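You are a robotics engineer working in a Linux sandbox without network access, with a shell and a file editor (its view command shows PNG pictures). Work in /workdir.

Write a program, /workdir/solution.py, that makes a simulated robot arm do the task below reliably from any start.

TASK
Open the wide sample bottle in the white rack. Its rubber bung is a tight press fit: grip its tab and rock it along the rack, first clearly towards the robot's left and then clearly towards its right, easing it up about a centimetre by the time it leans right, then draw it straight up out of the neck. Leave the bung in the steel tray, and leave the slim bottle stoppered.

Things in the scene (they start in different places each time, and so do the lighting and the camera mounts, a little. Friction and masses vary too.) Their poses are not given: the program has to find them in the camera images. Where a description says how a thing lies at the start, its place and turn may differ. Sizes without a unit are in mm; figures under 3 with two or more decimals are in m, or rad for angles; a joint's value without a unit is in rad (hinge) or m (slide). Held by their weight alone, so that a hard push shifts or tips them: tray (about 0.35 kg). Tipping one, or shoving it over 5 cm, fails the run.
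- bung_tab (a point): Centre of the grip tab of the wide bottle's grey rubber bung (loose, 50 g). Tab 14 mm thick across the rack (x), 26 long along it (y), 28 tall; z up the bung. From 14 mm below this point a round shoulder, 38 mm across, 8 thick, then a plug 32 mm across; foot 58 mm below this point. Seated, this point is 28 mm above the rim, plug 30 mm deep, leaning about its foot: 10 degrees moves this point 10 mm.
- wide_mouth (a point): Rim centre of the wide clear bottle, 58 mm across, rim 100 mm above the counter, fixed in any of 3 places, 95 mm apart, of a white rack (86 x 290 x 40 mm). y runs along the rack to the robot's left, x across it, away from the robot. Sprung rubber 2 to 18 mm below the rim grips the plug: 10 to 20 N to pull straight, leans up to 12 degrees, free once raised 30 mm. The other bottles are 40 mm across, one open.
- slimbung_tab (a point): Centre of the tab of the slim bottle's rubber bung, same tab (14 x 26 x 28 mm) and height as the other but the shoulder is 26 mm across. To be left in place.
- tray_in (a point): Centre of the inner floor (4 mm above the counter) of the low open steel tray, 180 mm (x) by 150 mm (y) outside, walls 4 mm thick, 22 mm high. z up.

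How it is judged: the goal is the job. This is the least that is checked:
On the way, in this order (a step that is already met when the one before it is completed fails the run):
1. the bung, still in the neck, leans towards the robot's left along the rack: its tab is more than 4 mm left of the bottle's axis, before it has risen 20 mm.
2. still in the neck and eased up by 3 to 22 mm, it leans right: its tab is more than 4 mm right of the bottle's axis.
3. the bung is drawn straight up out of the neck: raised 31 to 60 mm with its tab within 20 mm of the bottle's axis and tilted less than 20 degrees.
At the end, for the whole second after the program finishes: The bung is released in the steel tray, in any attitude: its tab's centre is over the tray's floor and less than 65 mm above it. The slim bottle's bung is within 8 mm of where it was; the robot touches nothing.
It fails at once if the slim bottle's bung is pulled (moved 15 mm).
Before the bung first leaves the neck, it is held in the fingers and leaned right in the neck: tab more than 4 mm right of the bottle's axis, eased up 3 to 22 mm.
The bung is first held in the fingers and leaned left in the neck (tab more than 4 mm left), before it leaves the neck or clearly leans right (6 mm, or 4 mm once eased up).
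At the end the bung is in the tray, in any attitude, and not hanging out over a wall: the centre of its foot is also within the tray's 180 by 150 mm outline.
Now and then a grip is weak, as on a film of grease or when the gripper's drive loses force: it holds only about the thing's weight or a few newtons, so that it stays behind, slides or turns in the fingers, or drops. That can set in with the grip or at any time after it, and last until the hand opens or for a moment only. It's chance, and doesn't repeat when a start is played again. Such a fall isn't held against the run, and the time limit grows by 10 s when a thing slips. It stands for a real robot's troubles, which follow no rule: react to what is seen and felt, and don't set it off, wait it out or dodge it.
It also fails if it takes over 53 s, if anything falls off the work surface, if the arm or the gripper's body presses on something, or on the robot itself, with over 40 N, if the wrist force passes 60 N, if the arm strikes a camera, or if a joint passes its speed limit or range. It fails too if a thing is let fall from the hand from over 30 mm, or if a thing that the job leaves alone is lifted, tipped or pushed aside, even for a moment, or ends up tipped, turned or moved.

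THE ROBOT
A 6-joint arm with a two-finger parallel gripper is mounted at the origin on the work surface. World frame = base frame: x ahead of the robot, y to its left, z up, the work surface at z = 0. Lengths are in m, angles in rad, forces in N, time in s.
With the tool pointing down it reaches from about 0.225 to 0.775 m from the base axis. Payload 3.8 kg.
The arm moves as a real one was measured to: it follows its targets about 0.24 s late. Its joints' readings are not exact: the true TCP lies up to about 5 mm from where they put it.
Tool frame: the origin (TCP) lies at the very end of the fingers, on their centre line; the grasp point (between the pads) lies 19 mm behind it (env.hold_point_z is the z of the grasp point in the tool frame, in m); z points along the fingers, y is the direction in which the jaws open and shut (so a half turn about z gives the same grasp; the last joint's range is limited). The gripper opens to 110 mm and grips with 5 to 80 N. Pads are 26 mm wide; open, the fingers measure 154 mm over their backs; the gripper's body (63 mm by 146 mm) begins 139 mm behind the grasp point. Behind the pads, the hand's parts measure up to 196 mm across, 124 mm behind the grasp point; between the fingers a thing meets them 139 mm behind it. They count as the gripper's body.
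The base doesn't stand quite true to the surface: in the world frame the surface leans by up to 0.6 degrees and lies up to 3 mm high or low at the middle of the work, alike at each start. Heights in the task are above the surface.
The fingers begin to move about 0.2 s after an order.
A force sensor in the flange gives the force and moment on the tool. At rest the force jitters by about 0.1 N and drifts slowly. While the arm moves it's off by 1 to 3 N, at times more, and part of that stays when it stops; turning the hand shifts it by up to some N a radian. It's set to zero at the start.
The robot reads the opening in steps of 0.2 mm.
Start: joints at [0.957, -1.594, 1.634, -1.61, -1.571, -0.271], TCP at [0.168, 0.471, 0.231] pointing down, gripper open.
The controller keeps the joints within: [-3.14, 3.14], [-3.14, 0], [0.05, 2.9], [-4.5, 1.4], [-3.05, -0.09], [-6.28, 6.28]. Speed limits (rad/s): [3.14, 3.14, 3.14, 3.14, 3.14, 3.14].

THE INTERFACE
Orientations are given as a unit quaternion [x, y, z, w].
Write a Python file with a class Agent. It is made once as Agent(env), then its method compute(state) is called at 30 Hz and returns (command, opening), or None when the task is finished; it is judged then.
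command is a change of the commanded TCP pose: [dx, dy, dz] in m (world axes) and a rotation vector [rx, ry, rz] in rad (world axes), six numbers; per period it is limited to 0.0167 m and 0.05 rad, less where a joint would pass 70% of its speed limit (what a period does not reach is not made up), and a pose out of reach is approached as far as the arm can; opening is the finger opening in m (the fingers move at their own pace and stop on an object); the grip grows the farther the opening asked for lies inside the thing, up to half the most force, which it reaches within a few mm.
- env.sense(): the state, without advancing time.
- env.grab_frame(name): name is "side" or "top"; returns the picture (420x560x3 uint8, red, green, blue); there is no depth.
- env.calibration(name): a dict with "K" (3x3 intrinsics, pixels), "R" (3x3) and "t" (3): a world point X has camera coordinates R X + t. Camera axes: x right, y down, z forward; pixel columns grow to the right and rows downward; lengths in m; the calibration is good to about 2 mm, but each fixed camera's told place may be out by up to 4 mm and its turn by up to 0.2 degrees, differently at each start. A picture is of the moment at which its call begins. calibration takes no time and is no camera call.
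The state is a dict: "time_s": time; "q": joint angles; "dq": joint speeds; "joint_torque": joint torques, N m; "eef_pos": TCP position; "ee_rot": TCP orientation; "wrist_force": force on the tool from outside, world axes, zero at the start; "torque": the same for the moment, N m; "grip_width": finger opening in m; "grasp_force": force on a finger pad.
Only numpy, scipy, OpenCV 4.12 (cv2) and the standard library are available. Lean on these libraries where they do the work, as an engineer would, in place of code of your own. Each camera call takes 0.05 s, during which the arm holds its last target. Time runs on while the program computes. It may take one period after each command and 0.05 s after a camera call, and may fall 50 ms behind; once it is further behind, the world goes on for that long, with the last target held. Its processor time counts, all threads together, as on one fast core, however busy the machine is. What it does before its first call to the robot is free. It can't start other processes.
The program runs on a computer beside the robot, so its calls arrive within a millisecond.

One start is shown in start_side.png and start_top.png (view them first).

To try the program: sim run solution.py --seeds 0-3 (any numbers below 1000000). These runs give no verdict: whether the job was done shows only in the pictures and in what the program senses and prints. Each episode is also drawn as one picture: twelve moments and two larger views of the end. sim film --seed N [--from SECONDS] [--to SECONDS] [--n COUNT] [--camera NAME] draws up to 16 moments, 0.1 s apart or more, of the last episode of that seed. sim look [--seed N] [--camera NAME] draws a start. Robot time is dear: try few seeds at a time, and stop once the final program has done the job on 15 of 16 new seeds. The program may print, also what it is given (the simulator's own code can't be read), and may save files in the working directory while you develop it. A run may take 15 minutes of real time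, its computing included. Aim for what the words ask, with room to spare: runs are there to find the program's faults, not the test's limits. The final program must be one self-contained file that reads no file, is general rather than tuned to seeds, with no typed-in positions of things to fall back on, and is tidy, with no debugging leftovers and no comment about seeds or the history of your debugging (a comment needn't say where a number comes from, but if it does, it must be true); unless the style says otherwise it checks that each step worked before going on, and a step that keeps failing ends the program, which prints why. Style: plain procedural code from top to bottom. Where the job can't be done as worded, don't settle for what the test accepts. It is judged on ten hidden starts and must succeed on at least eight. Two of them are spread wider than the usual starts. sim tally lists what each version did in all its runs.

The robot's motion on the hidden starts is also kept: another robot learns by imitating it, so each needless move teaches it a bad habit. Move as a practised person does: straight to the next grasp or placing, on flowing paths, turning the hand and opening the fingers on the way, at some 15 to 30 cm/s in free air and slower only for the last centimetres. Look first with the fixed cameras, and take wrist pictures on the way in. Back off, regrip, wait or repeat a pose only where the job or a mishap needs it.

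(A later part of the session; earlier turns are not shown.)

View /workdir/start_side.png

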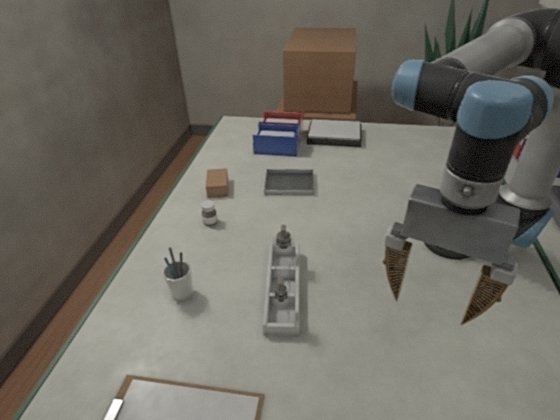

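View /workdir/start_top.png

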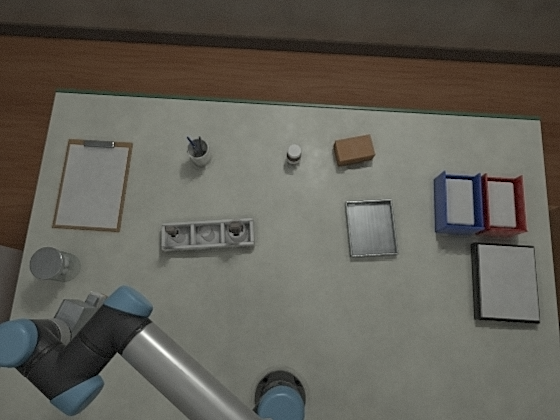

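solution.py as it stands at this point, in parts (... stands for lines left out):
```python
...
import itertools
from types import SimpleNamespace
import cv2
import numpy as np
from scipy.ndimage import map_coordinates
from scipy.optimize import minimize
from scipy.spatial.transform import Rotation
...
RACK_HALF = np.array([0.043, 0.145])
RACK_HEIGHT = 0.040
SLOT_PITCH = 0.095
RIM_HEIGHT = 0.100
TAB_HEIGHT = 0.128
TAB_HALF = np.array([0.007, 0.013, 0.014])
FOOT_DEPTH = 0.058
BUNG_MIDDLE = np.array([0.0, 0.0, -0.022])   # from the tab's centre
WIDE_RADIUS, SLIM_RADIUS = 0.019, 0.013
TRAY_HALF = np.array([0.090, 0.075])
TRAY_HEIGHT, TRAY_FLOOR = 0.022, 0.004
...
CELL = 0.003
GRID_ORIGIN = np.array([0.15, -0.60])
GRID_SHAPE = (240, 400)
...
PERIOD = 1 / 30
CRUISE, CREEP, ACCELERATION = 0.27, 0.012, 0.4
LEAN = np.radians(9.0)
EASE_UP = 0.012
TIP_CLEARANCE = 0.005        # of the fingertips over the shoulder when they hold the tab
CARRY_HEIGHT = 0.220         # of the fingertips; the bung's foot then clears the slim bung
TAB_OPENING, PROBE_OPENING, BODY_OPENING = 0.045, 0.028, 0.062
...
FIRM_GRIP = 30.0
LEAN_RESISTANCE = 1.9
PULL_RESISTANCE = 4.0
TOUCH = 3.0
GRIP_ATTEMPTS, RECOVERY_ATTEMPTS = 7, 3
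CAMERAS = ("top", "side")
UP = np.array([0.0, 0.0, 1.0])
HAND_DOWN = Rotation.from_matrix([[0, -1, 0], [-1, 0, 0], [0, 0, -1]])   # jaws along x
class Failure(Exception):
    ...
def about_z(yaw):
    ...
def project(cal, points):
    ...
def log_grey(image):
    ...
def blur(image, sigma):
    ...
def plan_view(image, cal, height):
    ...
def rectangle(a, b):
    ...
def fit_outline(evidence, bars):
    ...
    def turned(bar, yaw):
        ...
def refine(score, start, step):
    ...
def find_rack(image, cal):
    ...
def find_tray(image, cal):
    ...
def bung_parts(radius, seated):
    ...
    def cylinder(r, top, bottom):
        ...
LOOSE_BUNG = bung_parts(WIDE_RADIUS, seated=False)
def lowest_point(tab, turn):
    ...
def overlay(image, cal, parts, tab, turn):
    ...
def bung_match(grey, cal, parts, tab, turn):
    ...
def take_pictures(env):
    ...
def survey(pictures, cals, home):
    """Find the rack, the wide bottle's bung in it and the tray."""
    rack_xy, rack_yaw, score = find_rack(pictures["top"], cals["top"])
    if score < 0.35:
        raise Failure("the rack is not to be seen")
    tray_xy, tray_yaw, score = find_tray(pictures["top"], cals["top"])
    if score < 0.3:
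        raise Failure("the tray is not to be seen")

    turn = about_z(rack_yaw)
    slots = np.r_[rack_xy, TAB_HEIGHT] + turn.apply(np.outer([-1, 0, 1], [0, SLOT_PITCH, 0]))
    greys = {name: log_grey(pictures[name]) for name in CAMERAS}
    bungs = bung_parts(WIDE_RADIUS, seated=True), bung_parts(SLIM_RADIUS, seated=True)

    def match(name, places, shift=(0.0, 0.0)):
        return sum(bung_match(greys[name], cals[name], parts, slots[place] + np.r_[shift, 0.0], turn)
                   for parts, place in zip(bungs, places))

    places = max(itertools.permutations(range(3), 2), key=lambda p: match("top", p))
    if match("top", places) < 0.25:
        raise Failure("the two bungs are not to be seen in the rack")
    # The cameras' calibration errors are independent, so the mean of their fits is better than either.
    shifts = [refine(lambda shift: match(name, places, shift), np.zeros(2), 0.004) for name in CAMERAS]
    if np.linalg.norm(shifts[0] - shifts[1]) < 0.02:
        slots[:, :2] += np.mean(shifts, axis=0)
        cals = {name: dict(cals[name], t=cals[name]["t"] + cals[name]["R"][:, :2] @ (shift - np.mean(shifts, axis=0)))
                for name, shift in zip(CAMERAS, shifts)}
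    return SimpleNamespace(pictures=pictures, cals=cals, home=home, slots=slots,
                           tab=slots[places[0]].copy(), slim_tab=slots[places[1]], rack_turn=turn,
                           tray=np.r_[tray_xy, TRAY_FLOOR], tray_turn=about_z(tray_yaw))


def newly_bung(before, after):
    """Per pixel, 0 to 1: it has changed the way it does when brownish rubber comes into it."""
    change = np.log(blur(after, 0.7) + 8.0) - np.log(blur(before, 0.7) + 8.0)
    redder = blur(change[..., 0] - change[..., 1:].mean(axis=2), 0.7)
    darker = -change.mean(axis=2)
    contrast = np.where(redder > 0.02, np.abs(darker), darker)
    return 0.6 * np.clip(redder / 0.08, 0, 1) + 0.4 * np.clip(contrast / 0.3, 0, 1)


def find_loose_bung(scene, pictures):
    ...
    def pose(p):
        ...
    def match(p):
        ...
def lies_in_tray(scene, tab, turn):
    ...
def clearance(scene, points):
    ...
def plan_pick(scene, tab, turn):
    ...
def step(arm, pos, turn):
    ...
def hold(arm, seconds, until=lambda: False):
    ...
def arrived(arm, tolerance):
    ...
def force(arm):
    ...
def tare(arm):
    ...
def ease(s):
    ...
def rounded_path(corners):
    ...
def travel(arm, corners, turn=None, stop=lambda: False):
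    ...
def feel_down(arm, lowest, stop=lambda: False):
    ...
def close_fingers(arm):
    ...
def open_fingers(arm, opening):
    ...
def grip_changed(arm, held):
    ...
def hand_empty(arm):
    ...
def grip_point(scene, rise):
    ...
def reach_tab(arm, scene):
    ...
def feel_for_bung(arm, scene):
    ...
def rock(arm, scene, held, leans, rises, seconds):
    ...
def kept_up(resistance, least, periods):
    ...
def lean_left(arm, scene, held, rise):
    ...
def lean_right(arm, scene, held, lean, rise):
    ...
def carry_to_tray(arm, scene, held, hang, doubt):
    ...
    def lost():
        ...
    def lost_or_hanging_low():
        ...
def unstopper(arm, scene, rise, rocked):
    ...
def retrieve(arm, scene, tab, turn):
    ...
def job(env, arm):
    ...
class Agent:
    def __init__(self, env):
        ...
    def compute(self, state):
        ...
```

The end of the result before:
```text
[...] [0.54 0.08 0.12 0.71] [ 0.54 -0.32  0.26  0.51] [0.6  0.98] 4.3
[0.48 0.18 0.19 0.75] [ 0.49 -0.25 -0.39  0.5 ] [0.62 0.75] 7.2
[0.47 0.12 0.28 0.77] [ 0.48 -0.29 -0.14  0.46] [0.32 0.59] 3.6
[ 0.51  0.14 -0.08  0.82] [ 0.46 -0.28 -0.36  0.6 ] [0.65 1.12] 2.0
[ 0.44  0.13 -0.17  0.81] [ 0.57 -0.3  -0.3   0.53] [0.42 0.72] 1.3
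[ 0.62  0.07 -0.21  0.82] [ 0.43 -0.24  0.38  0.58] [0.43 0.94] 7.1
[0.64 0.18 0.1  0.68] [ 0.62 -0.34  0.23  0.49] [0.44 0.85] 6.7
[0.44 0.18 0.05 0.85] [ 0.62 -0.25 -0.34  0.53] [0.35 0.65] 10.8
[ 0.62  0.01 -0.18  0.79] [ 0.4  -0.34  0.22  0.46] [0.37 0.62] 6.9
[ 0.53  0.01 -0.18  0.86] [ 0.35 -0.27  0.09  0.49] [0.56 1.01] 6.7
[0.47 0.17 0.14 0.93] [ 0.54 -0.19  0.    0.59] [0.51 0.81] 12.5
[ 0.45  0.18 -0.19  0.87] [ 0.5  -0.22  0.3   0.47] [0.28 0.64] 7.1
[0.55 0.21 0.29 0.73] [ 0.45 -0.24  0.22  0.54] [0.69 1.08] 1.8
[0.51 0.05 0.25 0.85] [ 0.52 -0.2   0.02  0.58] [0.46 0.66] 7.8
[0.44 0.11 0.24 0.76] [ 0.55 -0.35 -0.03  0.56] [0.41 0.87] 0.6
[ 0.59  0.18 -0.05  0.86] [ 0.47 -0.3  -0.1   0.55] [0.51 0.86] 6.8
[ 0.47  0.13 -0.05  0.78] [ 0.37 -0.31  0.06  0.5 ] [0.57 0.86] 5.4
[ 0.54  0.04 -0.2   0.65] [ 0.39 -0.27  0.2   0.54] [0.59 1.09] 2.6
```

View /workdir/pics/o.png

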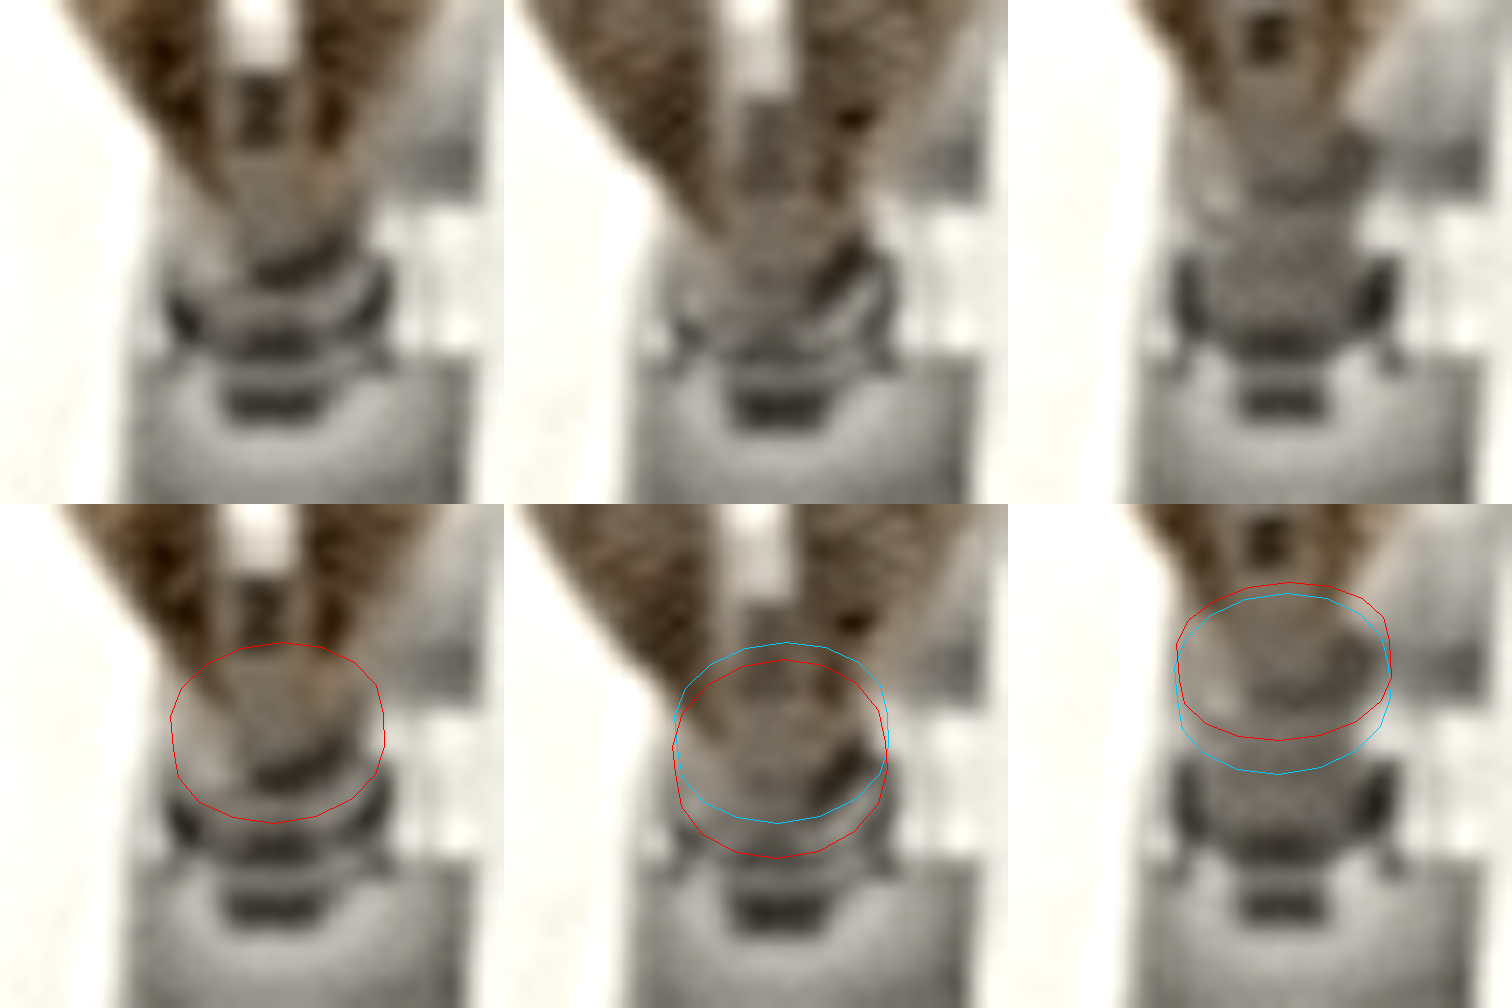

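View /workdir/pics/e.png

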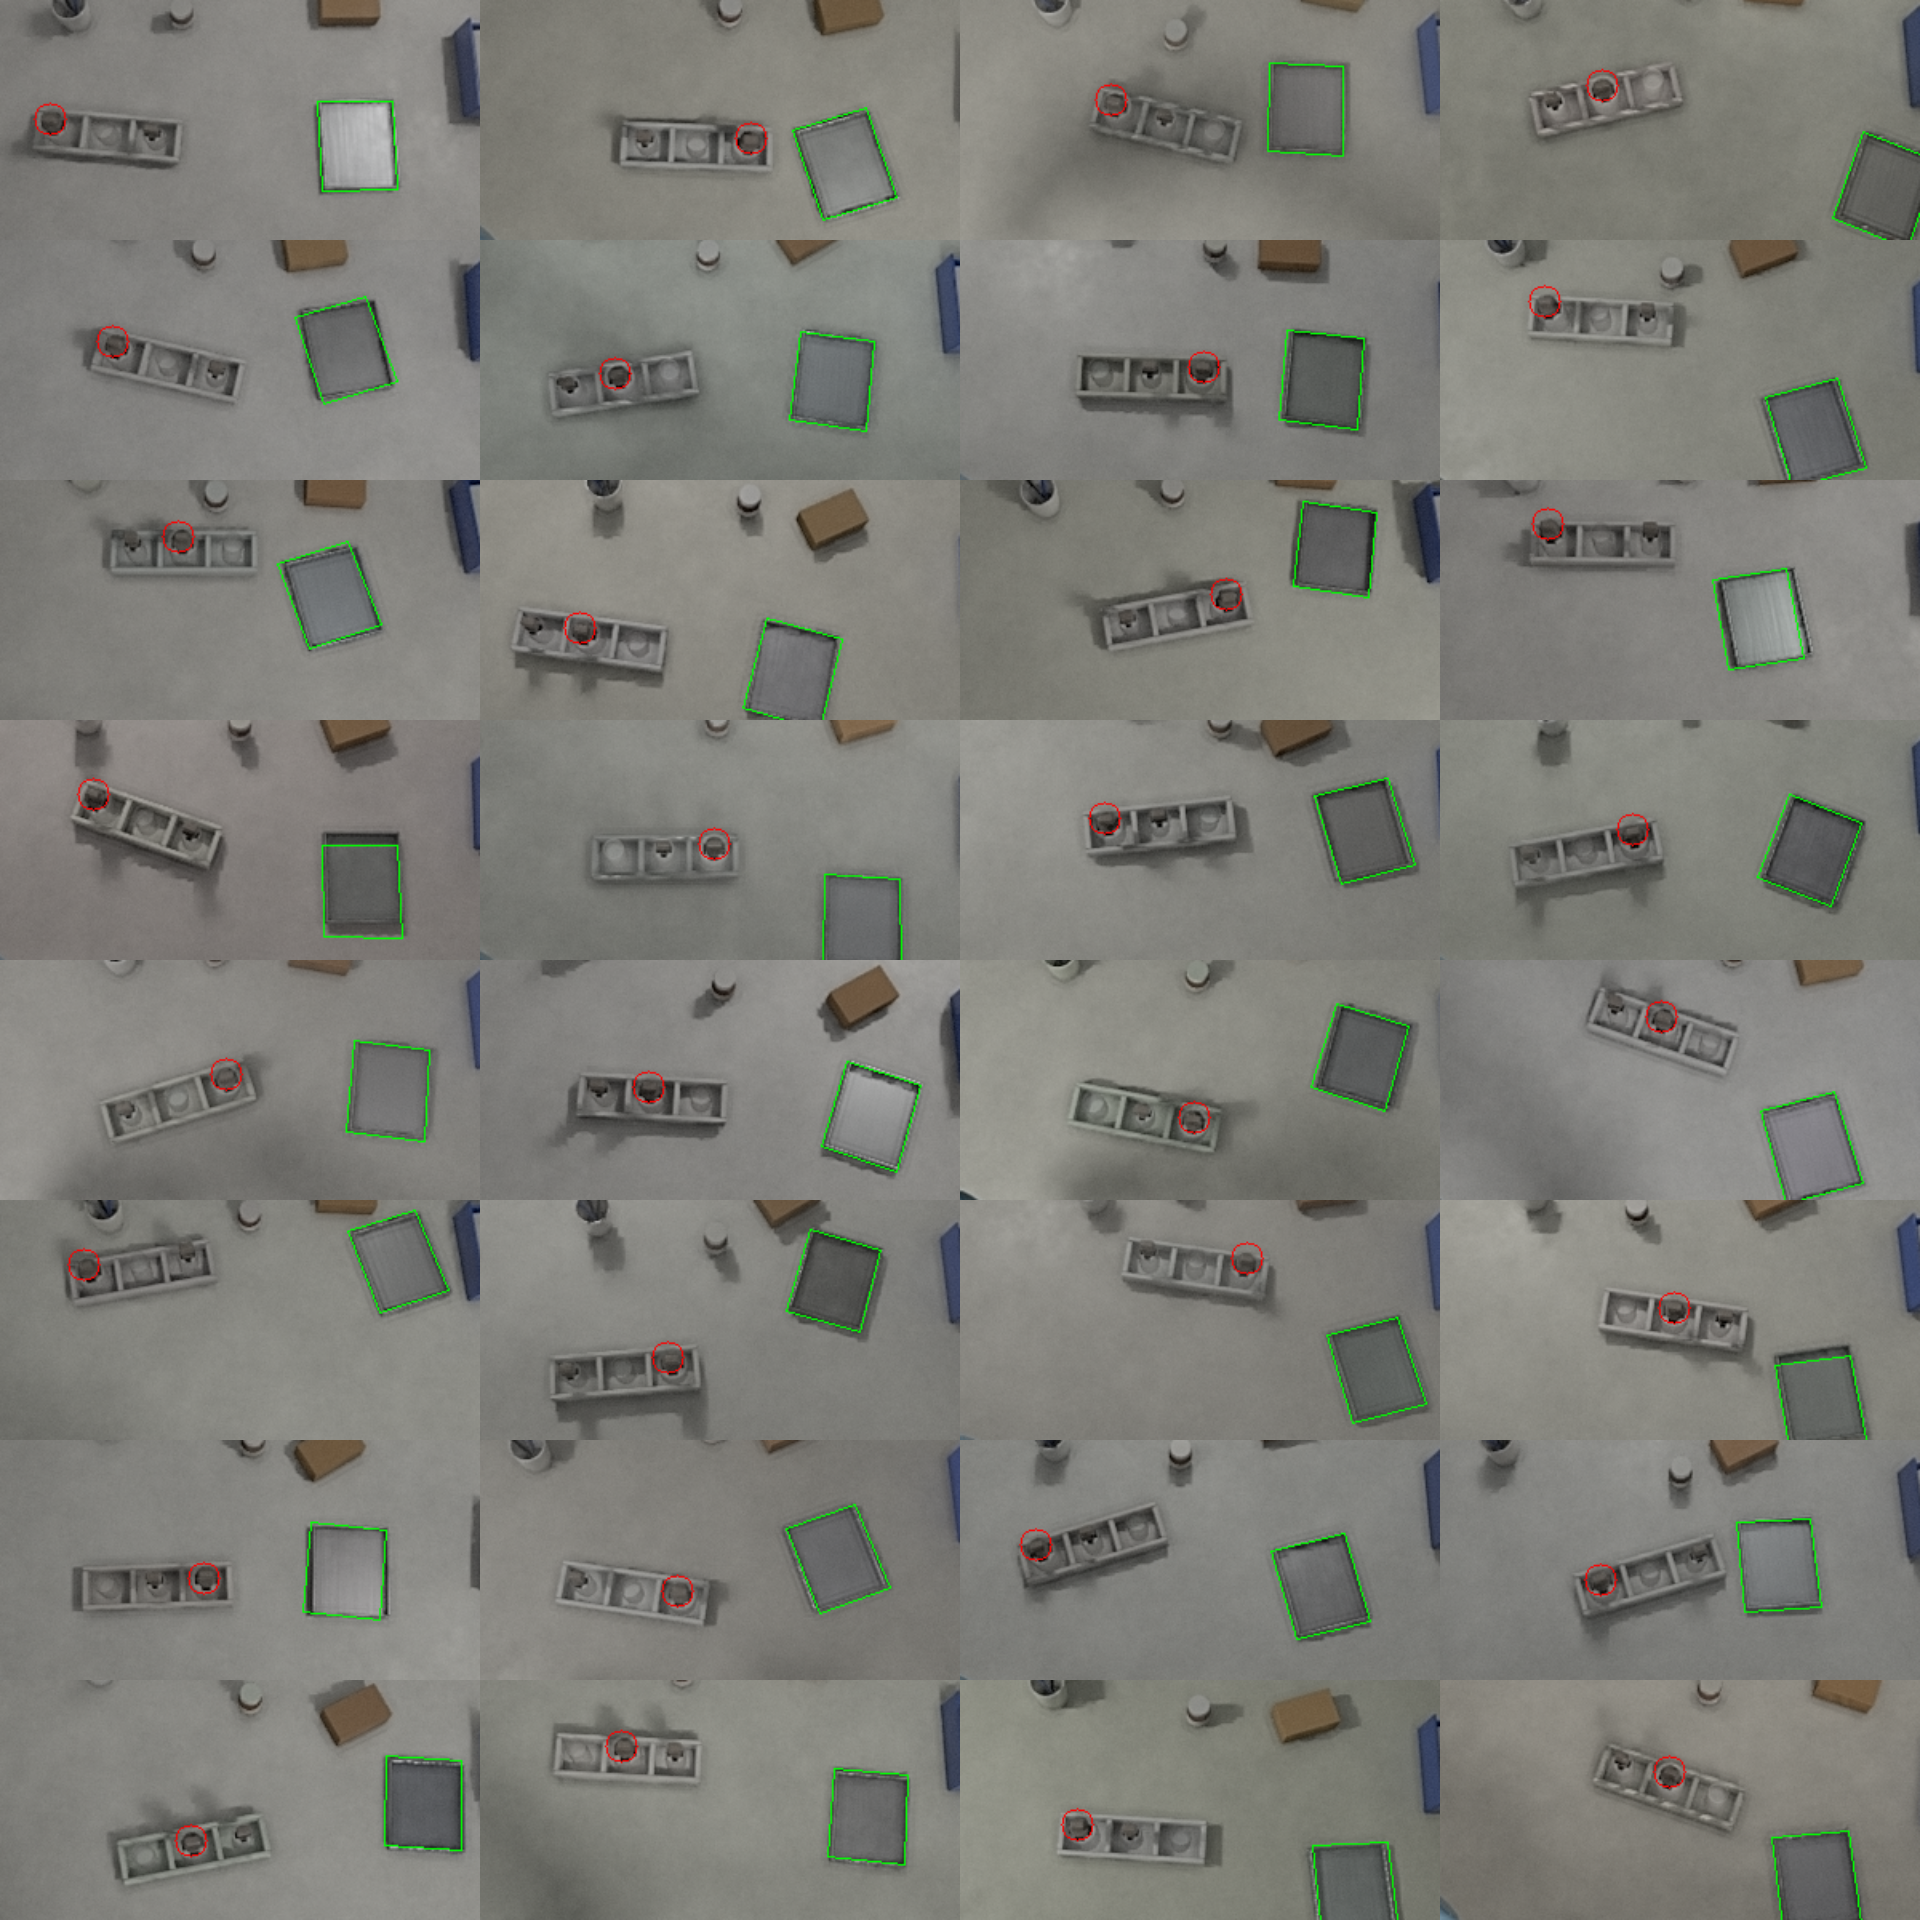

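```bash
cd /workdir; python3 - <<'E'
s=open('solution.py').read()
a=s.index('    places = max(itertools.permutations'); b=s.index('def newly_bung')
s=s[:a]+'''    def fit(places):
        shifts = [refine(lambda shift: match(name, places, shift), np.zeros(2), 0.004) for name in CAMERAS]
        return sum(match(name, places, shift) for name, shift in zip(CAMERAS, shifts)), places, shifts

    likely = sorted(itertools.permutations(range(3), 2), key=lambda places: match("top", places))[-2:]
    score, (wide, slim), shifts = max(map(fit, likely), key=lambda result: result[0])
    if score < 0.4:
        raise Failure("the two bungs are not to be seen in the rack")

    # The cameras' calibration errors are independent: take the mean of their fits and align both to it.
    if np.linalg.norm(shifts[0] - shifts[1]) < 0.02:
        mean = np.mean(shifts, axis=0)
        slots[:, :2] += mean
        cals = {name: dict(cals[name], t=cals[name]["t"] + cals[name]["R"][:, :2] @ (shift - mean))
                for name, shift in zip(CAMERAS, shifts)}
    return SimpleNamespace(pictures=pictures, cals=cals, home=home,
                           slots=slots, tab=slots[wide].copy(), slim_tab=slots[slim], rack_turn=turn,
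                           tray=np.r_[tray_xy, TRAY_FLOOR], tray_turn=about_z(tray_yaw))


'''+s[b:]
s=s.replace("if score < 0.35:","if score < 0.3:")
open('solution.py','w').write(s)
t=s.replace("    if score < 0.4:","    print([(round(r[0],2),r[1]) for r in map(fit,likely)])\n    if score < 0.4:")
import pickle,glob,numpy as np
G={}; exec(t,G)
for f in glob.glob('data*/*.pkl'):
    d=pickle.load(open(f,'rb')); G['survey']({n:np.float32(d[n][0]) for n in('top','side')},d['cal'],0)
E
cat solution.py; awk 'length>120' solution.py
```

```text
[(np.float32(0.99), (2, 1)), (np.float32(1.73), (1, 2))]
[(np.float32(1.02), (1, 0)), (np.float32(1.84), (1, 2))]
[(np.float32(0.87), (2, 1)), (np.float32(1.5), (2, 0))]
[(np.float32(0.97), (1, 2)), (np.float32(1.99), (1, 0))]
[(np.float32(0.95), (2, 1)), (np.float32(2.14), (2, 0))]
[(np.float32(1.09), (1, 0)), (np.float32(2.18), (1, 2))]
[(np.float32(0.67), (2, 0)), (np.float32(1.43), (2, 1))]
[(np.float32(0.96), (2, 0)), (np.float32(1.68), (2, 1))]
[(np.float32(0.8), (1, 2)), (np.float32(1.82), (0, 2))]
[(np.float32(0.93), (2, 0)), (np.float32(1.61), (2, 1))]
[(np.float32(0.86), (2, 1)), (np.float32(1.72), (2, 0))]
[(np.float32(0.77), (0, 2)), (np.float32(1.74), (0, 1))]
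[(np.float32(1.0), (2, 1)), (np.float32(1.92), (2, 0))]
[(np.float32(1.02), (0, 1)), (np.float32(1.43), (0, 2))]
[(np.float32(0.88), (1, 0)), (np.float32(1.82), (1, 2))]
[(np.float32(0.82), (2, 1)), (np.float32(1.35), (2, 0))]
[(np.float32(0.76), (0, 2)), (np.float32(1.28), (0, 1))]
[(np.float32(0.86), (0, 2)), (np.float32(1.68), (2, 0))]
[(np.float32(0.72), (0, 1)), (np.float32(1.39), (0, 2))]
[(np.float32(0.84), (0, 1)), (np.float32(1.42), (0, 2))]
[(np.float32(0.68), (1, 2)), (np.float32(1.6), (1, 0))]
[(np.float32(0.93), (1, 0)), (np.float32(1.93), (1, 2))]
[(np.float32(0.66), (1, 2)), (np.float32(1.42), (0, 2))]
[(np.float32(0.96), (1, 2)), (np.float32(1.82), (1, 0))]
[(np.float32(1.31), (2, 1)), (np.float32(2.09), (2, 0))]
[(np.float32(0.85), (0, 1)), (np.float32(1.65), (0, 2))]
[(np.float32(0.83), (0, 2)), (np.float32(1.36), (0, 1))]
[(np.float32(0.98), (1, 0)), (np.float32(1.97), (1, 2))]
[(np.float32(1.19), (0, 2)), (np.float32(1.72), (0, 1))]
[(np.float32(1.1), (1, 0)), (np.float32(2.09), (1, 2))]
[(np.float32(0.87), (2, 0)), (np.float32(1.62), (2, 1))]
[(np.float32(0.96), (0, 1)), (np.float32(1.69), (0, 2))]
[(np.float32(0.82), (1, 2)), (np.float32(1.81), (1, 0))]
[(np.float32(1.35), (0, 2)), (np.float32(1.9), (2, 0))]
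[(np.float32(0.66), (2, 0)), (np.float32(1.54), (2, 1))]
[(np.float32(0.77), (2, 0)), (np.float32(1.65), (2, 1))]
[(np.float32(0.65), (2, 1)), (np.float32(1.45), (2, 0))]
[(np.float32(0.86), (2, 1)), (np.float32(1.55), (2, 0))]
[(np.float32(0.97), (1, 2)), (np.float32(1.84), (0, 2))]
[(np.float32(0.86), (1, 2)), (np.float32(1.74), (1, 0))]
[(np.float32(0.9), (0, 1)), (np.float32(1.63), (0, 2))]
[(np.float32(0.65), (1, 0)), (np.float32(1.3), (1, 2))]
[(np.float32(0.94), (0, 2)), (np.float32(1.71), (0, 1))]
[(np.float32(0.98), (2, 0)), (np.float32(1.7), (2, 1))]
[(np.float32(1.07), (1, 2)), (np.float32(2.12), (1, 0))]
[(np.float32(0.85), (0, 2)), (np.float32(1.67), (1, 2))]
[(np.float32(0.61), (2, 1)), (np.float32(1.27), (2, 0))]
[(np.float32(0.86), (2, 1)), (np.float32(1.81), (2, 0))]
"""Rock the bung out of the wide sample bottle and stand it in the steel tray."""
import itertools
from types import SimpleNamespace

import cv2
import numpy as np
from scipy.ndimage import map_coordinates
from scipy.optimize import minimize
from scipy.spatial.transform import Rotation

cv2.setNumThreads(1)

# Sizes of the things (m).
RACK_HALF = np.array([0.043, 0.145])
RACK_HEIGHT = 0.040
SLOT_PITCH = 0.095
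RIM_HEIGHT = 0.100
TAB_HEIGHT = 0.128
TAB_HALF = np.array([0.007, 0.013, 0.014])
FOOT_DEPTH = 0.058
BUNG_MIDDLE = np.array([0.0, 0.0, -0.022])   # from the tab's centre
WIDE_RADIUS, SLIM_RADIUS = 0.019, 0.013
TRAY_HALF = np.array([0.090, 0.075])
TRAY_HEIGHT, TRAY_FLOOR = 0.022, 0.004

# Grid of the plan views: the part of the counter that the arm can reach.
CELL = 0.003
GRID_ORIGIN = np.array([0.15, -0.60])
GRID_SHAPE = (240, 400)

# Motion (m, s, rad).
PERIOD = 1 / 30
CRUISE, CREEP, ACCELERATION = 0.27, 0.012, 0.4
LEAN = np.radians(9.0)
EASE_UP = 0.012
TIP_CLEARANCE = 0.005        # of the fingertips over the shoulder when they hold the tab
CARRY_HEIGHT = 0.220         # of the fingertips; the bung's foot then clears the slim bung
TAB_OPENING, PROBE_OPENING, BODY_OPENING = 0.045, 0.028, 0.062

# Forces (N).
FIRM_GRIP = 30.0
LEAN_RESISTANCE = 1.9
PULL_RESISTANCE = 4.0
TOUCH = 3.0

GRIP_ATTEMPTS, RECOVERY_ATTEMPTS = 7, 3
CAMERAS = ("top", "side")
UP = np.array([0.0, 0.0, 1.0])
HAND_DOWN = Rotation.from_matrix([[0, -1, 0], [-1, 0, 0], [0, 0, -1]])   # jaws along x


class Failure(Exception):
    """A step did not work and the job cannot go on."""


# ---------------------------------------------------------------- seeing


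def about_z(yaw):
    return Rotation.from_rotvec(yaw * UP)


def project(cal, points):
    p = (points @ cal["R"].T + cal["t"]) @ cal["K"].T
    return p[..., :2] / p[..., 2:]


def log_grey(image):
    return np.log(image.mean(axis=2) + 8.0)


def blur(image, sigma):
    return cv2.GaussianBlur(image, (0, 0), sigma)


def plan_view(image, cal, height):
    """Resample a picture on the level plane at a height; rows run along x, columns along y."""
    grid = np.array([[0, CELL, GRID_ORIGIN[0]], [CELL, 0, GRID_ORIGIN[1]], [0, 0, height]])
    homography = cal["K"] @ (cal["R"] @ grid + np.outer(cal["t"], UP))
    return cv2.warpPerspective(image, homography, GRID_SHAPE[::-1], borderMode=cv2.BORDER_REPLICATE,
                               flags=cv2.INTER_LINEAR | cv2.WARP_INVERSE_MAP)


def rectangle(a, b):
    return [((a, -b), (a, b)), ((-a, -b), (-a, b)), ((-a, b), (a, b)), ((-a, -b), (a, -b))]


def fit_outline(evidence, bars):
    """Place a figure of straight bars where every bar lies on evidence. Returns xy, yaw, score."""
    bars = [np.linspace(a, b, 16) / CELL for a, b in bars]
    reach = int(max(np.linalg.norm(bar, axis=1).max() for bar in bars)) + 1

    def turned(bar, yaw):
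        return bar @ about_z(yaw).as_matrix()[:2, :2].T

    padded = np.pad(evidence, reach)
    rows, cols = evidence.shape
    best = (-np.inf,)
    for yaw in np.radians(np.arange(-60, 61, 3)):
        sums = np.zeros((len(bars), rows, cols), np.float32)
        for total, bar in zip(sums, bars):
            for i, j in np.round(turned(bar, yaw)).astype(int) + reach:
                total += padded[i:i + rows, j:j + cols]
        score = (sums.mean(axis=0) + sums.min(axis=0)) / 32
        _, peak, _, (j, i) = cv2.minMaxLoc(score)
        best = max(best, (peak, i, j, yaw))

    points = np.vstack(bars)
    start = np.array([best[1], best[2], best[3] * reach])
    fit = refine(lambda p: map_coordinates(evidence, (turned(points, p[2] / reach) + p[:2]).T, order=1).mean(),
                 start, 1.0)
    return GRID_ORIGIN + fit[:2] * CELL, fit[2] / reach, best[0]


def refine(score, start, step):
    simplex = np.vstack([start, start + step * np.eye(len(start))])
    return minimize(lambda p: -score(p), start, method="Nelder-Mead",
                    options={"initial_simplex": simplex, "xatol": step / 20, "fatol": np.inf}).x


def find_rack(image, cal):
    """The tops of the rack's walls and dividers form a bright ladder."""
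    grey = plan_view(log_grey(image), cal, RACK_HEIGHT)
    ridges = np.clip(blur(grey, 0.8) - blur(grey, 3.0), -0.08, 0.08) / 0.08
    dividers = [((-0.035, y), (0.035, y)) for y in (-SLOT_PITCH / 2, SLOT_PITCH / 2)]
    return fit_outline(ridges, rectangle(0.039, 0.141) + dividers)


def find_tray(image, cal):
    """The tray may look dark or bright, but is always a colourless rectangle of sharp edges."""
    grey = plan_view(log_grey(image), cal, TRAY_HEIGHT)
    edges = blur(np.minimum(np.abs(blur(grey, 0.7) - blur(grey, 2.0)) / 0.06, 1.0), 1.0)
    colour = blur(plan_view(image, cal, TRAY_HEIGHT), 2.5)
    coloured = cv2.dilate(np.float32(np.ptp(colour, axis=2) > 0.3 * colour.max(axis=2)), np.ones((7, 7)))
    return fit_outline(edges - 0.5 * blur(edges, 6.0) - coloured, rectangle(*(TRAY_HALF - 0.002)))


def bung_parts(radius, seated):
    """Convex parts of a bung about its tab's centre; a seated one has the neck's rubber round it."""
    def cylinder(r, top, bottom):
        return np.array([(r * np.cos(a), r * np.sin(a), z)
                         for a in np.arange(16) * np.pi / 8 for z in (top, bottom)])

    parts = [np.array(list(itertools.product((-1, 1), repeat=3))) * TAB_HALF,
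             cylinder(radius, -0.014, -0.022),
             cylinder(radius - 0.003, -0.022, -FOOT_DEPTH + (0.008 if seated else 0.0))]
    if seated:
        parts.append(cylinder(radius + 0.001, -0.030, -0.046))
    return parts


LOOSE_BUNG = bung_parts(WIDE_RADIUS, seated=False)


def lowest_point(tab, turn):
    return tab[2] + turn.apply(np.vstack(LOOSE_BUNG))[:, 2].min()


def overlay(image, cal, parts, tab, turn):
    """A window of the image round a bung in the given pose, and how far the bung covers each pixel."""
    size = 56
    corner = np.round(project(cal, tab + turn.apply(BUNG_MIDDLE))) - size // 2
    window = cv2.getRectSubPix(image, (size, size), tuple(corner + (size - 1) / 2))
    canvas = np.zeros((4 * size, 4 * size), np.uint8)
    for part in parts:
        pixels = (project(cal, turn.apply(part) + tab) - corner + 0.5) * 4 - 0.5
        cv2.fillConvexPoly(canvas, cv2.convexHull(np.int32(np.round(pixels * 16))), 255, shift=4)
    return window, blur(cv2.resize(canvas, (size, size), interpolation=cv2.INTER_AREA) / np.float32(255), 0.6)


def bung_match(grey, cal, parts, tab, turn):
    """How much darker the picture is just inside the bung's outline than just outside it."""
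    window, cover = overlay(grey, cal, parts, tab, turn)
    kernel = cover - blur(cover, 2.0)
    return -2 * np.sum(kernel * window) / np.abs(kernel).sum()


def take_pictures(env):
    return {name: np.float32(env.grab_frame(name)) for name in CAMERAS}


def survey(pictures, cals, home):
    """Find the rack, the wide bottle's bung in it and the tray."""
    rack_xy, rack_yaw, score = find_rack(pictures["top"], cals["top"])
    if score < 0.3:
        raise Failure("the rack is not to be seen")
    tray_xy, tray_yaw, score = find_tray(pictures["top"], cals["top"])
    if score < 0.3:
        raise Failure("the tray is not to be seen")

    turn = about_z(rack_yaw)
    slots = np.r_[rack_xy, TAB_HEIGHT] + turn.apply(np.outer([-1, 0, 1], [0, SLOT_PITCH, 0]))
    greys = {name: log_grey(pictures[name]) for name in CAMERAS}
    bungs = bung_parts(WIDE_RADIUS, seated=True), bung_parts(SLIM_RADIUS, seated=True)

    def match(name, places, shift=(0.0, 0.0)):
        return sum(bung_match(greys[name], cals[name], parts, slots[place] + np.r_[shift, 0.0], turn)
                   for parts, place in zip(bungs, places))

    def fit(places):
        shifts = [refine(lambda shift: match(name, places, shift), np.zeros(2), 0.004) for name in CAMERAS]
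        return sum(match(name, places, shift) for name, shift in zip(CAMERAS, shifts)), places, shifts

    likely = sorted(itertools.permutations(range(3), 2), key=lambda places: match("top", places))[-2:]
    score, (wide, slim), shifts = max(map(fit, likely), key=lambda result: result[0])
    if score < 0.4:
        raise Failure("the two bungs are not to be seen in the rack")

    # The cameras' calibration errors are independent: take the mean of their fits and align both to it.
    if np.linalg.norm(shifts[0] - shifts[1]) < 0.02:
        mean = np.mean(shifts, axis=0)
        slots[:, :2] += mean
        cals = {name: dict(cals[name], t=cals[name]["t"] + cals[name]["R"][:, :2] @ (shift - mean))
                for name, shift in zip(CAMERAS, shifts)}
    return SimpleNamespace(pictures=pictures, cals=cals, home=home,
                           slots=slots, tab=slots[wide].copy(), slim_tab=slots[slim], rack_turn=turn,
                           tray=np.r_[tray_xy, TRAY_FLOOR], tray_turn=about_z(tray_yaw))


def newly_bung(before, after):
    """Per pixel, 0 to 1: it has changed the way it does when brownish rubber comes into it."""
    change = np.log(blur(after, 0.7) + 8.0) - np.log(blur(before, 0.7) + 8.0)
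    redder = blur(change[..., 0] - change[..., 1:].mean(axis=2), 0.7)
    darker = -change.mean(axis=2)
    contrast = np.where(redder > 0.02, np.abs(darker), darker)
    return 0.6 * np.clip(redder / 0.08, 0, 1) + 0.4 * np.clip(contrast / 0.3, 0, 1)


def find_loose_bung(scene, pictures):
    """Pose (tab centre, turn) of the bung, from what has changed since the start. None if nothing has."""
    evidence = {name: newly_bung(scene.pictures[name], pictures[name]) for name in CAMERAS}
    top = scene.cals["top"]

    # The blob from above, on the part of the counter within reach, gives a line of sight.
    blobs = blur(plan_view(evidence["top"], top, 0.0), 5.0)
    x, y = np.indices(GRID_SHAPE) * CELL + GRID_ORIGIN[:, None, None]
    blobs[np.hypot(x - scene.home[0], y - scene.home[1]) < 0.2] = 0.0
    _, peak, _, (j, i) = cv2.minMaxLoc(blobs)
    if peak < 0.2:
        return None
    spot, eye = np.array([x[i, j], y[i, j], 0.0]), -top["R"].T @ top["t"]

    lever = 0.03   # scales the angles of a pose to lengths, so that one step size suits all six numbers

    def pose(p):
        turn = Rotation.from_euler("ZYZ", p[3:] / lever)
        tab = p[:3] - turn.apply(BUNG_MIDDLE)
        return tab - min(0.0, lowest_point(tab, turn)) * UP, turn

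    def match(p):
        views = [overlay(evidence[name], scene.cals[name], LOOSE_BUNG, *pose(p)) for name in CAMERAS]
        return sum(np.sum(cover * (window - 0.4)) for window, cover in views)

    guesses = [np.r_[spot + (eye - spot) * height / eye[2], lever * np.radians([heading, tilt, 0.0])]
               for height in (0.02, 0.04, 0.06, 0.09, 0.125)
               for tilt, headings in ((85, range(0, 360, 30)), (40, range(0, 360, 90)), (5, (0,)))
               for heading in headings]
    best = max((refine(match, guess, 0.008) for guess in sorted(guesses, key=match)[-4:]), key=match)
    end_for_end = refine(match, best + [0, 0, 0, 0, lever * np.pi, 0], 0.004)
    return pose(max(best, end_for_end, key=match))


def lies_in_tray(scene, tab, turn):
    ends = scene.tray_turn.inv().apply([tab, tab - turn.apply(FOOT_DEPTH * UP)] - scene.tray)
    return np.all(np.abs(ends[:, :2]) < TRAY_HALF - 0.014)


def clearance(scene, points):
    """Least distance of the points from the rack, its bottles and the tray's walls; negative inside."""
    in_rack = np.abs(scene.rack_turn.inv().apply(points - scene.slots[1])[:, :2])
    in_tray = np.abs(scene.tray_turn.inv().apply(points - scene.tray)[:, :2])
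    obstacles = [((in_rack - RACK_HALF).max(axis=1), RACK_HEIGHT),
                 (np.abs((in_tray - TRAY_HALF).max(axis=1) + 0.002) - 0.002, TRAY_HEIGHT)]
    for centre, radius, top in [(scene.tab, 0.029, RIM_HEIGHT), (scene.slim_tab, 0.020, TAB_HEIGHT + TAB_HALF[2]),
                                *((slot, 0.020, RIM_HEIGHT) for slot in scene.slots)]:
        obstacles.append((np.linalg.norm(points[:, :2] - centre[:2], axis=1) - radius, top))
    return min(np.maximum(beside, points[:, 2] - top).min() for beside, top in obstacles)


def plan_pick(scene, tab, turn):
    """Choose a grip from above on the loose bung. Returns fingertip point, jaw heading, opening, clearance."""
    axis = turn.apply(UP)
    middle = tab + turn.apply(BUNG_MIDDLE)
    heading = np.arctan2(axis[1], axis[0])
    lying = abs(axis[2]) < 0.8
    # Each option: the point gripped, the jaws' heading, the opening and a handicap.
    options = [(middle - shift * axis, heading + np.pi / 2 + skew, opening,
                0.01 * abs(skew) + 0.1 * abs(shift - 0.006) + 0.4 * (BODY_OPENING - opening))
               for shift in (-0.002, 0.006, 0.014, 0.022)
               for skew in np.radians((-20, 0, 20) if lying else range(-90, 90, 15))
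               for opening in (BODY_OPENING, BODY_OPENING - 0.010)]
    if abs(axis[2]) < 0.4:
        options.append((middle, heading, 0.096, 0.008))

    plans = []
    for (point, jaws, opening, handicap), depth in itertools.product(options, (0.012, 0.006)):
        tip = np.r_[point[:2], max(point[2] - depth, 0.006)]
        wedges = [(side * (opening / 2 + back * min(0.004 + 0.47 * h, 0.043)), edge, h)
                  for side in (-1, 1) for back in (0, 0.5, 1) for edge in (-0.013, 0, 0.013)
                  for h in np.arange(0, 0.15, 0.01)]
        room = clearance(scene, tip + about_z(jaws).apply(wedges))
        plans.append((min(room, 0.012) - handicap + 0.5 * depth, tip, jaws, opening, room))
    return max(plans, key=lambda plan: plan[0])[1:]


# ---------------------------------------------------------------- moving
# These are generators: each yield is one period's order, after which arm.state is fresh.

def step(arm, pos, turn):
    move = pos - arm.pos
    move *= min(1.0, 0.015 / max(np.linalg.norm(move), 1e-9))
    command = np.r_[move, (turn * arm.turn.inv()).as_rotvec()]
    arm.pos, arm.turn = arm.pos + move, turn
    yield command, arm.opening


def hold(arm, seconds, until=lambda: False):
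    for _ in range(round(seconds / PERIOD)):
        if until():
            return
        yield from step(arm, arm.pos, arm.turn)


def arrived(arm, tolerance):
    return np.linalg.norm(arm.state["eef_pos"] - arm.pos) < tolerance


def force(arm):
    """Force on the tool over the last three periods, less the sensor's offset."""
    return np.median(arm.forces[-3:], axis=0) - arm.offset


def tare(arm):
    arm.offset = np.mean(arm.forces[-6:], axis=0)


def ease(s):
    s = np.clip(s, 0.0, 1.0)
    return s * s * (3 - 2 * s)


def rounded_path(corners):
    """Points along the polyline through the corners, with its bends rounded off."""
    s = np.linspace(0, 1, 20)[:, None]
    points = [corners[0]]
    for before, corner, after in zip(corners, corners[1:], corners[2:]):
        enter, leave = (corner + (p - corner) * min(0.5, 0.09 / max(np.linalg.norm(p - corner), 1e-9))
                        for p in (before, after))
        points.extend((1 - s) ** 2 * enter + 2 * s * (1 - s) * corner + s ** 2 * leave)
    return np.array(points + [corners[-1]])


def travel(arm, corners, turn=None, stop=lambda: False):
    """Flow past the corners to the last one, turning the hand on the way. False if stopped early."""
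    path = rounded_path([arm.pos, *corners])
    along = np.r_[0.0, np.cumsum(np.linalg.norm(np.diff(path, axis=0), axis=1))]
    first_turn = arm.turn
    swing = np.zeros(3) if turn is None else (turn * first_turn.inv()).as_rotvec()
    turning_length = max(0.85 * along[-1], 1e-6)
    top_speed = min(CRUISE, 0.8 * turning_length / max(np.linalg.norm(swing), 1e-6))
    done, speed = 0.0, CREEP
    while done < along[-1]:
        if stop():
            return False
        braking = np.sqrt(CREEP ** 2 + 2 * ACCELERATION * (along[-1] - done))
        speed = min(top_speed, speed + ACCELERATION * PERIOD, braking)
        done += speed * PERIOD
        pos = np.array([np.interp(done, along, axis) for axis in path.T])
        yield from step(arm, pos, Rotation.from_rotvec(swing * ease(done / turning_length)) * first_turn)
    return True


def feel_down(arm, lowest, stop=lambda: False):
    """Creep down until something bears the hand up, and rest there. False if nothing does."""
    for _ in range(round(((arm.pos[2] - lowest) / CREEP + 0.3) / PERIOD)):
        if stop():
            break
        if arm.forces[-1][2] - arm.offset[2] > TOUCH:
            yield from step(arm, np.r_[arm.pos[:2], arm.state["eef_pos"][2] + 0.0015], arm.turn)
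            return True
        yield from step(arm, np.r_[arm.pos[:2], max(lowest, arm.pos[2] - CREEP * PERIOD)], arm.turn)
    return False


def close_fingers(arm):
    """Close as the hand comes to rest. Returns the width of what is held."""
    yield from hold(arm, 0.6, until=lambda: arrived(arm, 0.003))
    arm.opening = 0.0
    yield from hold(arm, 0.2)
    tare(arm)
    yield from hold(arm, 0.6, until=lambda: arm.state["grasp_force"] > TOUCH or hand_empty(arm))
    yield from hold(arm, 0.1)
    return arm.state["grip_width"]


def open_fingers(arm, opening):
    arm.opening = opening
    yield from hold(arm, 0.8, until=lambda: arm.state["grip_width"] > opening - 0.003)


def grip_changed(arm, held):
    return arm.state["grasp_force"] < FIRM_GRIP or abs(arm.state["grip_width"] - held) > 0.0015


def hand_empty(arm):
    return arm.state["grip_width"] < 0.005


# ---------------------------------------------------------------- the job

def grip_point(scene, rise):
    """Where the fingertips hold the tab of the upright bung, raised that far in the neck."""
    return scene.tab + (rise - TAB_HALF[2] + TIP_CLEARANCE) * UP


def reach_tab(arm, scene):
    arm.opening = TAB_OPENING
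    goal = grip_point(scene, 0.0)
    if not (yield from travel(arm, [goal + 0.085 * UP, goal], scene.rack_turn * HAND_DOWN,
                              stop=lambda: force(arm)[2] > 12.0)):
        yield from travel(arm, [arm.state["eef_pos"] + 0.03 * UP])
        raise Failure("the fingers met something on the way to the tab")


def feel_for_bung(arm, scene):
    """After a slip, find by touch how far the bung stands raised. None if it has left the neck."""
    upright = scene.rack_turn * HAND_DOWN
    start = grip_point(scene, np.clip(arm.pos[2] - grip_point(scene, 0.0)[2], 0.010, 0.028))
    yield from open_fingers(arm, TAB_OPENING)
    yield from travel(arm, [np.r_[start[:2], max(start[2], arm.pos[2])], start], upright)
    arm.opening = PROBE_OPENING
    if not (yield from feel_down(arm, grip_point(scene, -TIP_CLEARANCE - 0.008)[2])):
        return None
    rise = arm.pos[2] + TIP_CLEARANCE - grip_point(scene, 0.0)[2]
    yield from travel(arm, [grip_point(scene, rise)])
    return rise


def rock(arm, scene, held, leans, rises, seconds):
    """Lean the bung about its foot, left being positive, while raising it.

    The hand gives way across the rack, which centres it over the neck.
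    Returns the forces felt, in the rack's axes, or None if the grip gave way.
    """
    across = scene.rack_turn.apply([1.0, 0.0, 0.0])
    felt = []
    for s in np.arange(PERIOD, seconds + 0.15, PERIOD) / seconds:
        felt.append(scene.rack_turn.inv().apply(force(arm)))
        if grip_changed(arm, held):
            return None
        scene.tab += across * np.clip(0.0015 * felt[-1][0], -0.006, 0.006) * PERIOD
        lean = Rotation.from_rotvec(-across * np.interp(ease(s), (0, 1), leans))
        foot = scene.tab - FOOT_DEPTH * UP
        pos = foot + lean.apply(grip_point(scene, 0.0) - foot) + np.interp(ease(s), (0, 1), rises) * UP
        yield from step(arm, pos, lean * scene.rack_turn * HAND_DOWN)
    return np.array(felt)


def kept_up(resistance, least, periods):
    """True if a resistance held through the last periods and never gave way once it had built up."""
    built_up = np.maximum.accumulate(resistance) > 1.5 * least
    built_up[-periods:] = True
    return np.all(resistance[built_up] > least)


def lean_left(arm, scene, held, rise):
    """True if the bung came along, which shows in its pushing back."""
    felt = yield from rock(arm, scene, held, (0.0, LEAN), (rise, rise), 0.8)
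    return felt is not None and kept_up(-felt[:, 1], LEAN_RESISTANCE, 8)


def lean_right(arm, scene, held, lean, rise):
    """Ease the bung up and over to the right, then upright. True if the neck dragged on it throughout."""
    if lean:
        eased, seconds, pull, periods = max(EASE_UP, rise + 0.008), 1.2, PULL_RESISTANCE, 16
    else:   # from upright and already eased up, the stroke is short and meets less drag
        eased, seconds, pull, periods = rise + 0.004, 0.8, PULL_RESISTANCE / 2, 3
    felt = yield from rock(arm, scene, held, (lean, -LEAN), (rise, eased), seconds)
    if felt is None or not kept_up(-felt[:, 2], pull, periods):
        return False
    yield from rock(arm, scene, held, (-LEAN, 0.0), (eased, eased + 0.003), 0.55)
    return True


def carry_to_tray(arm, scene, held, hang, doubt):
    """Draw the bung straight up, take it over and set it down.

    It reaches `hang` below the fingertips, give or take `doubt`.
    Returns "placed", "lost" if it left the fingers, or "unsure" if it did not meet the floor where it should.
    """
    level = scene.tray + hang * UP
    slid = False

    def lost():
        nonlocal slid
        slid |= grip_changed(arm, held)
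        return hand_empty(arm)

    def lost_or_hanging_low():
        return lost() or (slid and np.linalg.norm(arm.pos - level) < 0.028)

    corners = [np.r_[arm.pos[:2], CARRY_HEIGHT], np.r_[level[:2], CARRY_HEIGHT], level + doubt * UP]
    yield from travel(arm, corners, stop=lost_or_hanging_low)
    touched = yield from feel_down(arm, scene.tray[2] - 0.008, stop=lost)
    if hand_empty(arm):
        return "lost"
    as_expected = touched and abs(arm.pos[2] - level[2]) < 0.012
    yield from open_fingers(arm, held + 0.025)
    yield from travel(arm, [arm.pos + 0.07 * UP])
    yield from hold(arm, 0.6, until=lambda: arrived(arm, 0.01))
    return "placed" if as_expected else "unsure"


def unstopper(arm, scene, rise, rocked):
    """With the fingers astride the tab, rock the bung out and take it to the tray.

    After a slip it picks up from how far the bung has risen. True if it is known to stand in the tray.
    """
    for _ in range(GRIP_ATTEMPTS):
        held = yield from close_fingers(arm)
        on_tab = 0.009 < held < 0.017
        if not on_tab:
            print("The fingers did not close on the tab.")
        elif rise < 0.006:
            if not (yield from lean_left(arm, scene, held, rise)):
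                print("The grip gave way while leaning left.")
                yield from open_fingers(arm, TAB_OPENING)
                yield from travel(arm, [grip_point(scene, rise)], scene.rack_turn * HAND_DOWN)
                continue
            rocked = yield from lean_right(arm, scene, held, LEAN, rise)
        elif not rocked:
            rocked = yield from lean_right(arm, scene, held, 0.0, rise)

        if on_tab and not rocked:
            print("The grip gave way while leaning right.")
        elif on_tab and grip_changed(arm, held):
            print("The grip gave way before the draw.")
        elif on_tab:
            outcome = yield from carry_to_tray(arm, scene, held, FOOT_DEPTH - TAB_HALF[2] + TIP_CLEARANCE, 0.006)
            if outcome != "lost":
                return outcome == "placed"
            print("The bung slipped from the fingers.")
            if np.linalg.norm(arm.state["eef_pos"][:2] - scene.tab[:2]) > 0.03:
                return False

        rise = yield from feel_for_bung(arm, scene)
        if rise is None and not rocked:
            raise Failure("the bung is not to be felt in the neck")
        if rise is None:
            return False
    raise Failure("the bung could not be worked out of the neck")


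def retrieve(arm, scene, tab, turn):
    """Pick the bung up where it has come to rest and put it in the tray. True if it is known to be there."""
    tip, jaws, opening, room = plan_pick(scene, tab, turn)
    if room < -0.002 or not 0.225 < np.linalg.norm(tip[:2]) < 0.775:
        raise Failure("the fingers cannot get at the fallen bung")
    hand = min((about_z(jaws + half_turn) * HAND_DOWN for half_turn in (0.0, np.pi)),
               key=lambda option: (option * arm.turn.inv()).magnitude())
    arm.opening = opening
    yield from travel(arm, [np.r_[tip[:2], CARRY_HEIGHT], tip + (0.006 if room > 0.01 else 0.025) * UP], hand)
    yield from feel_down(arm, tip[2])
    held = yield from close_fingers(arm)
    if held > 0.009 and grip_changed(arm, held):
        print("The grip on the fallen bung is weak.")
        yield from open_fingers(arm, opening)
        held = yield from close_fingers(arm)
    if held > 0.009:
        hang = max(arm.pos[2] - lowest_point(tab, turn), 0.0)
        return (yield from carry_to_tray(arm, scene, held, hang, 0.012)) == "placed"
    print("The fingers missed the fallen bung.")
    yield from open_fingers(arm, opening)
    return False


def job(env, arm):
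    home_turn = arm.turn
    scene = survey(take_pictures(env), {name: env.calibration(name) for name in CAMERAS}, arm.pos)
    yield from reach_tab(arm, scene)
    done = yield from unstopper(arm, scene, rise=0.0, rocked=False)

    attempts = 0
    while not done:
        # With the arm back where it began, the pictures differ from the first ones only by the bung.
        yield from travel(arm, [np.r_[arm.pos[:2], scene.home[2]], scene.home], home_turn)
        yield from hold(arm, 1.0, until=lambda: arrived(arm, 0.002))
        pose = find_loose_bung(scene, take_pictures(env))
        if pose and lies_in_tray(scene, *pose):
            break
        attempts += 1
        if attempts > RECOVERY_ATTEMPTS:
            raise Failure("the bung could not be brought to the tray")
        if pose and np.linalg.norm(pose[0][:2] - scene.tab[:2]) > 0.03:
            done = yield from retrieve(arm, scene, *pose)
            continue
        rise = yield from feel_for_bung(arm, scene)
        if rise is None:
            raise Failure("the bung is neither to be seen nor in the neck")
        done = yield from unstopper(arm, scene, rise, rocked=True)
    print("The bung is in the tray.")


class Agent:
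    def __init__(self, env):
        self.arm = SimpleNamespace(state=None, forces=[], offset=np.zeros(3))
        self.orders = job(env, self.arm)

    def compute(self, state):
        arm = self.arm
        if arm.state is None:
            arm.pos, arm.turn = np.array(state["eef_pos"]), Rotation.from_quat(state["ee_rot"])
            arm.opening = state["grip_width"]
        arm.state = state
        arm.forces.append(np.array(state["wrist_force"]))
        try:
            return next(self.orders, None)
        except Failure as failure:
            print(f"Stopped: {failure}.")
            return None
```

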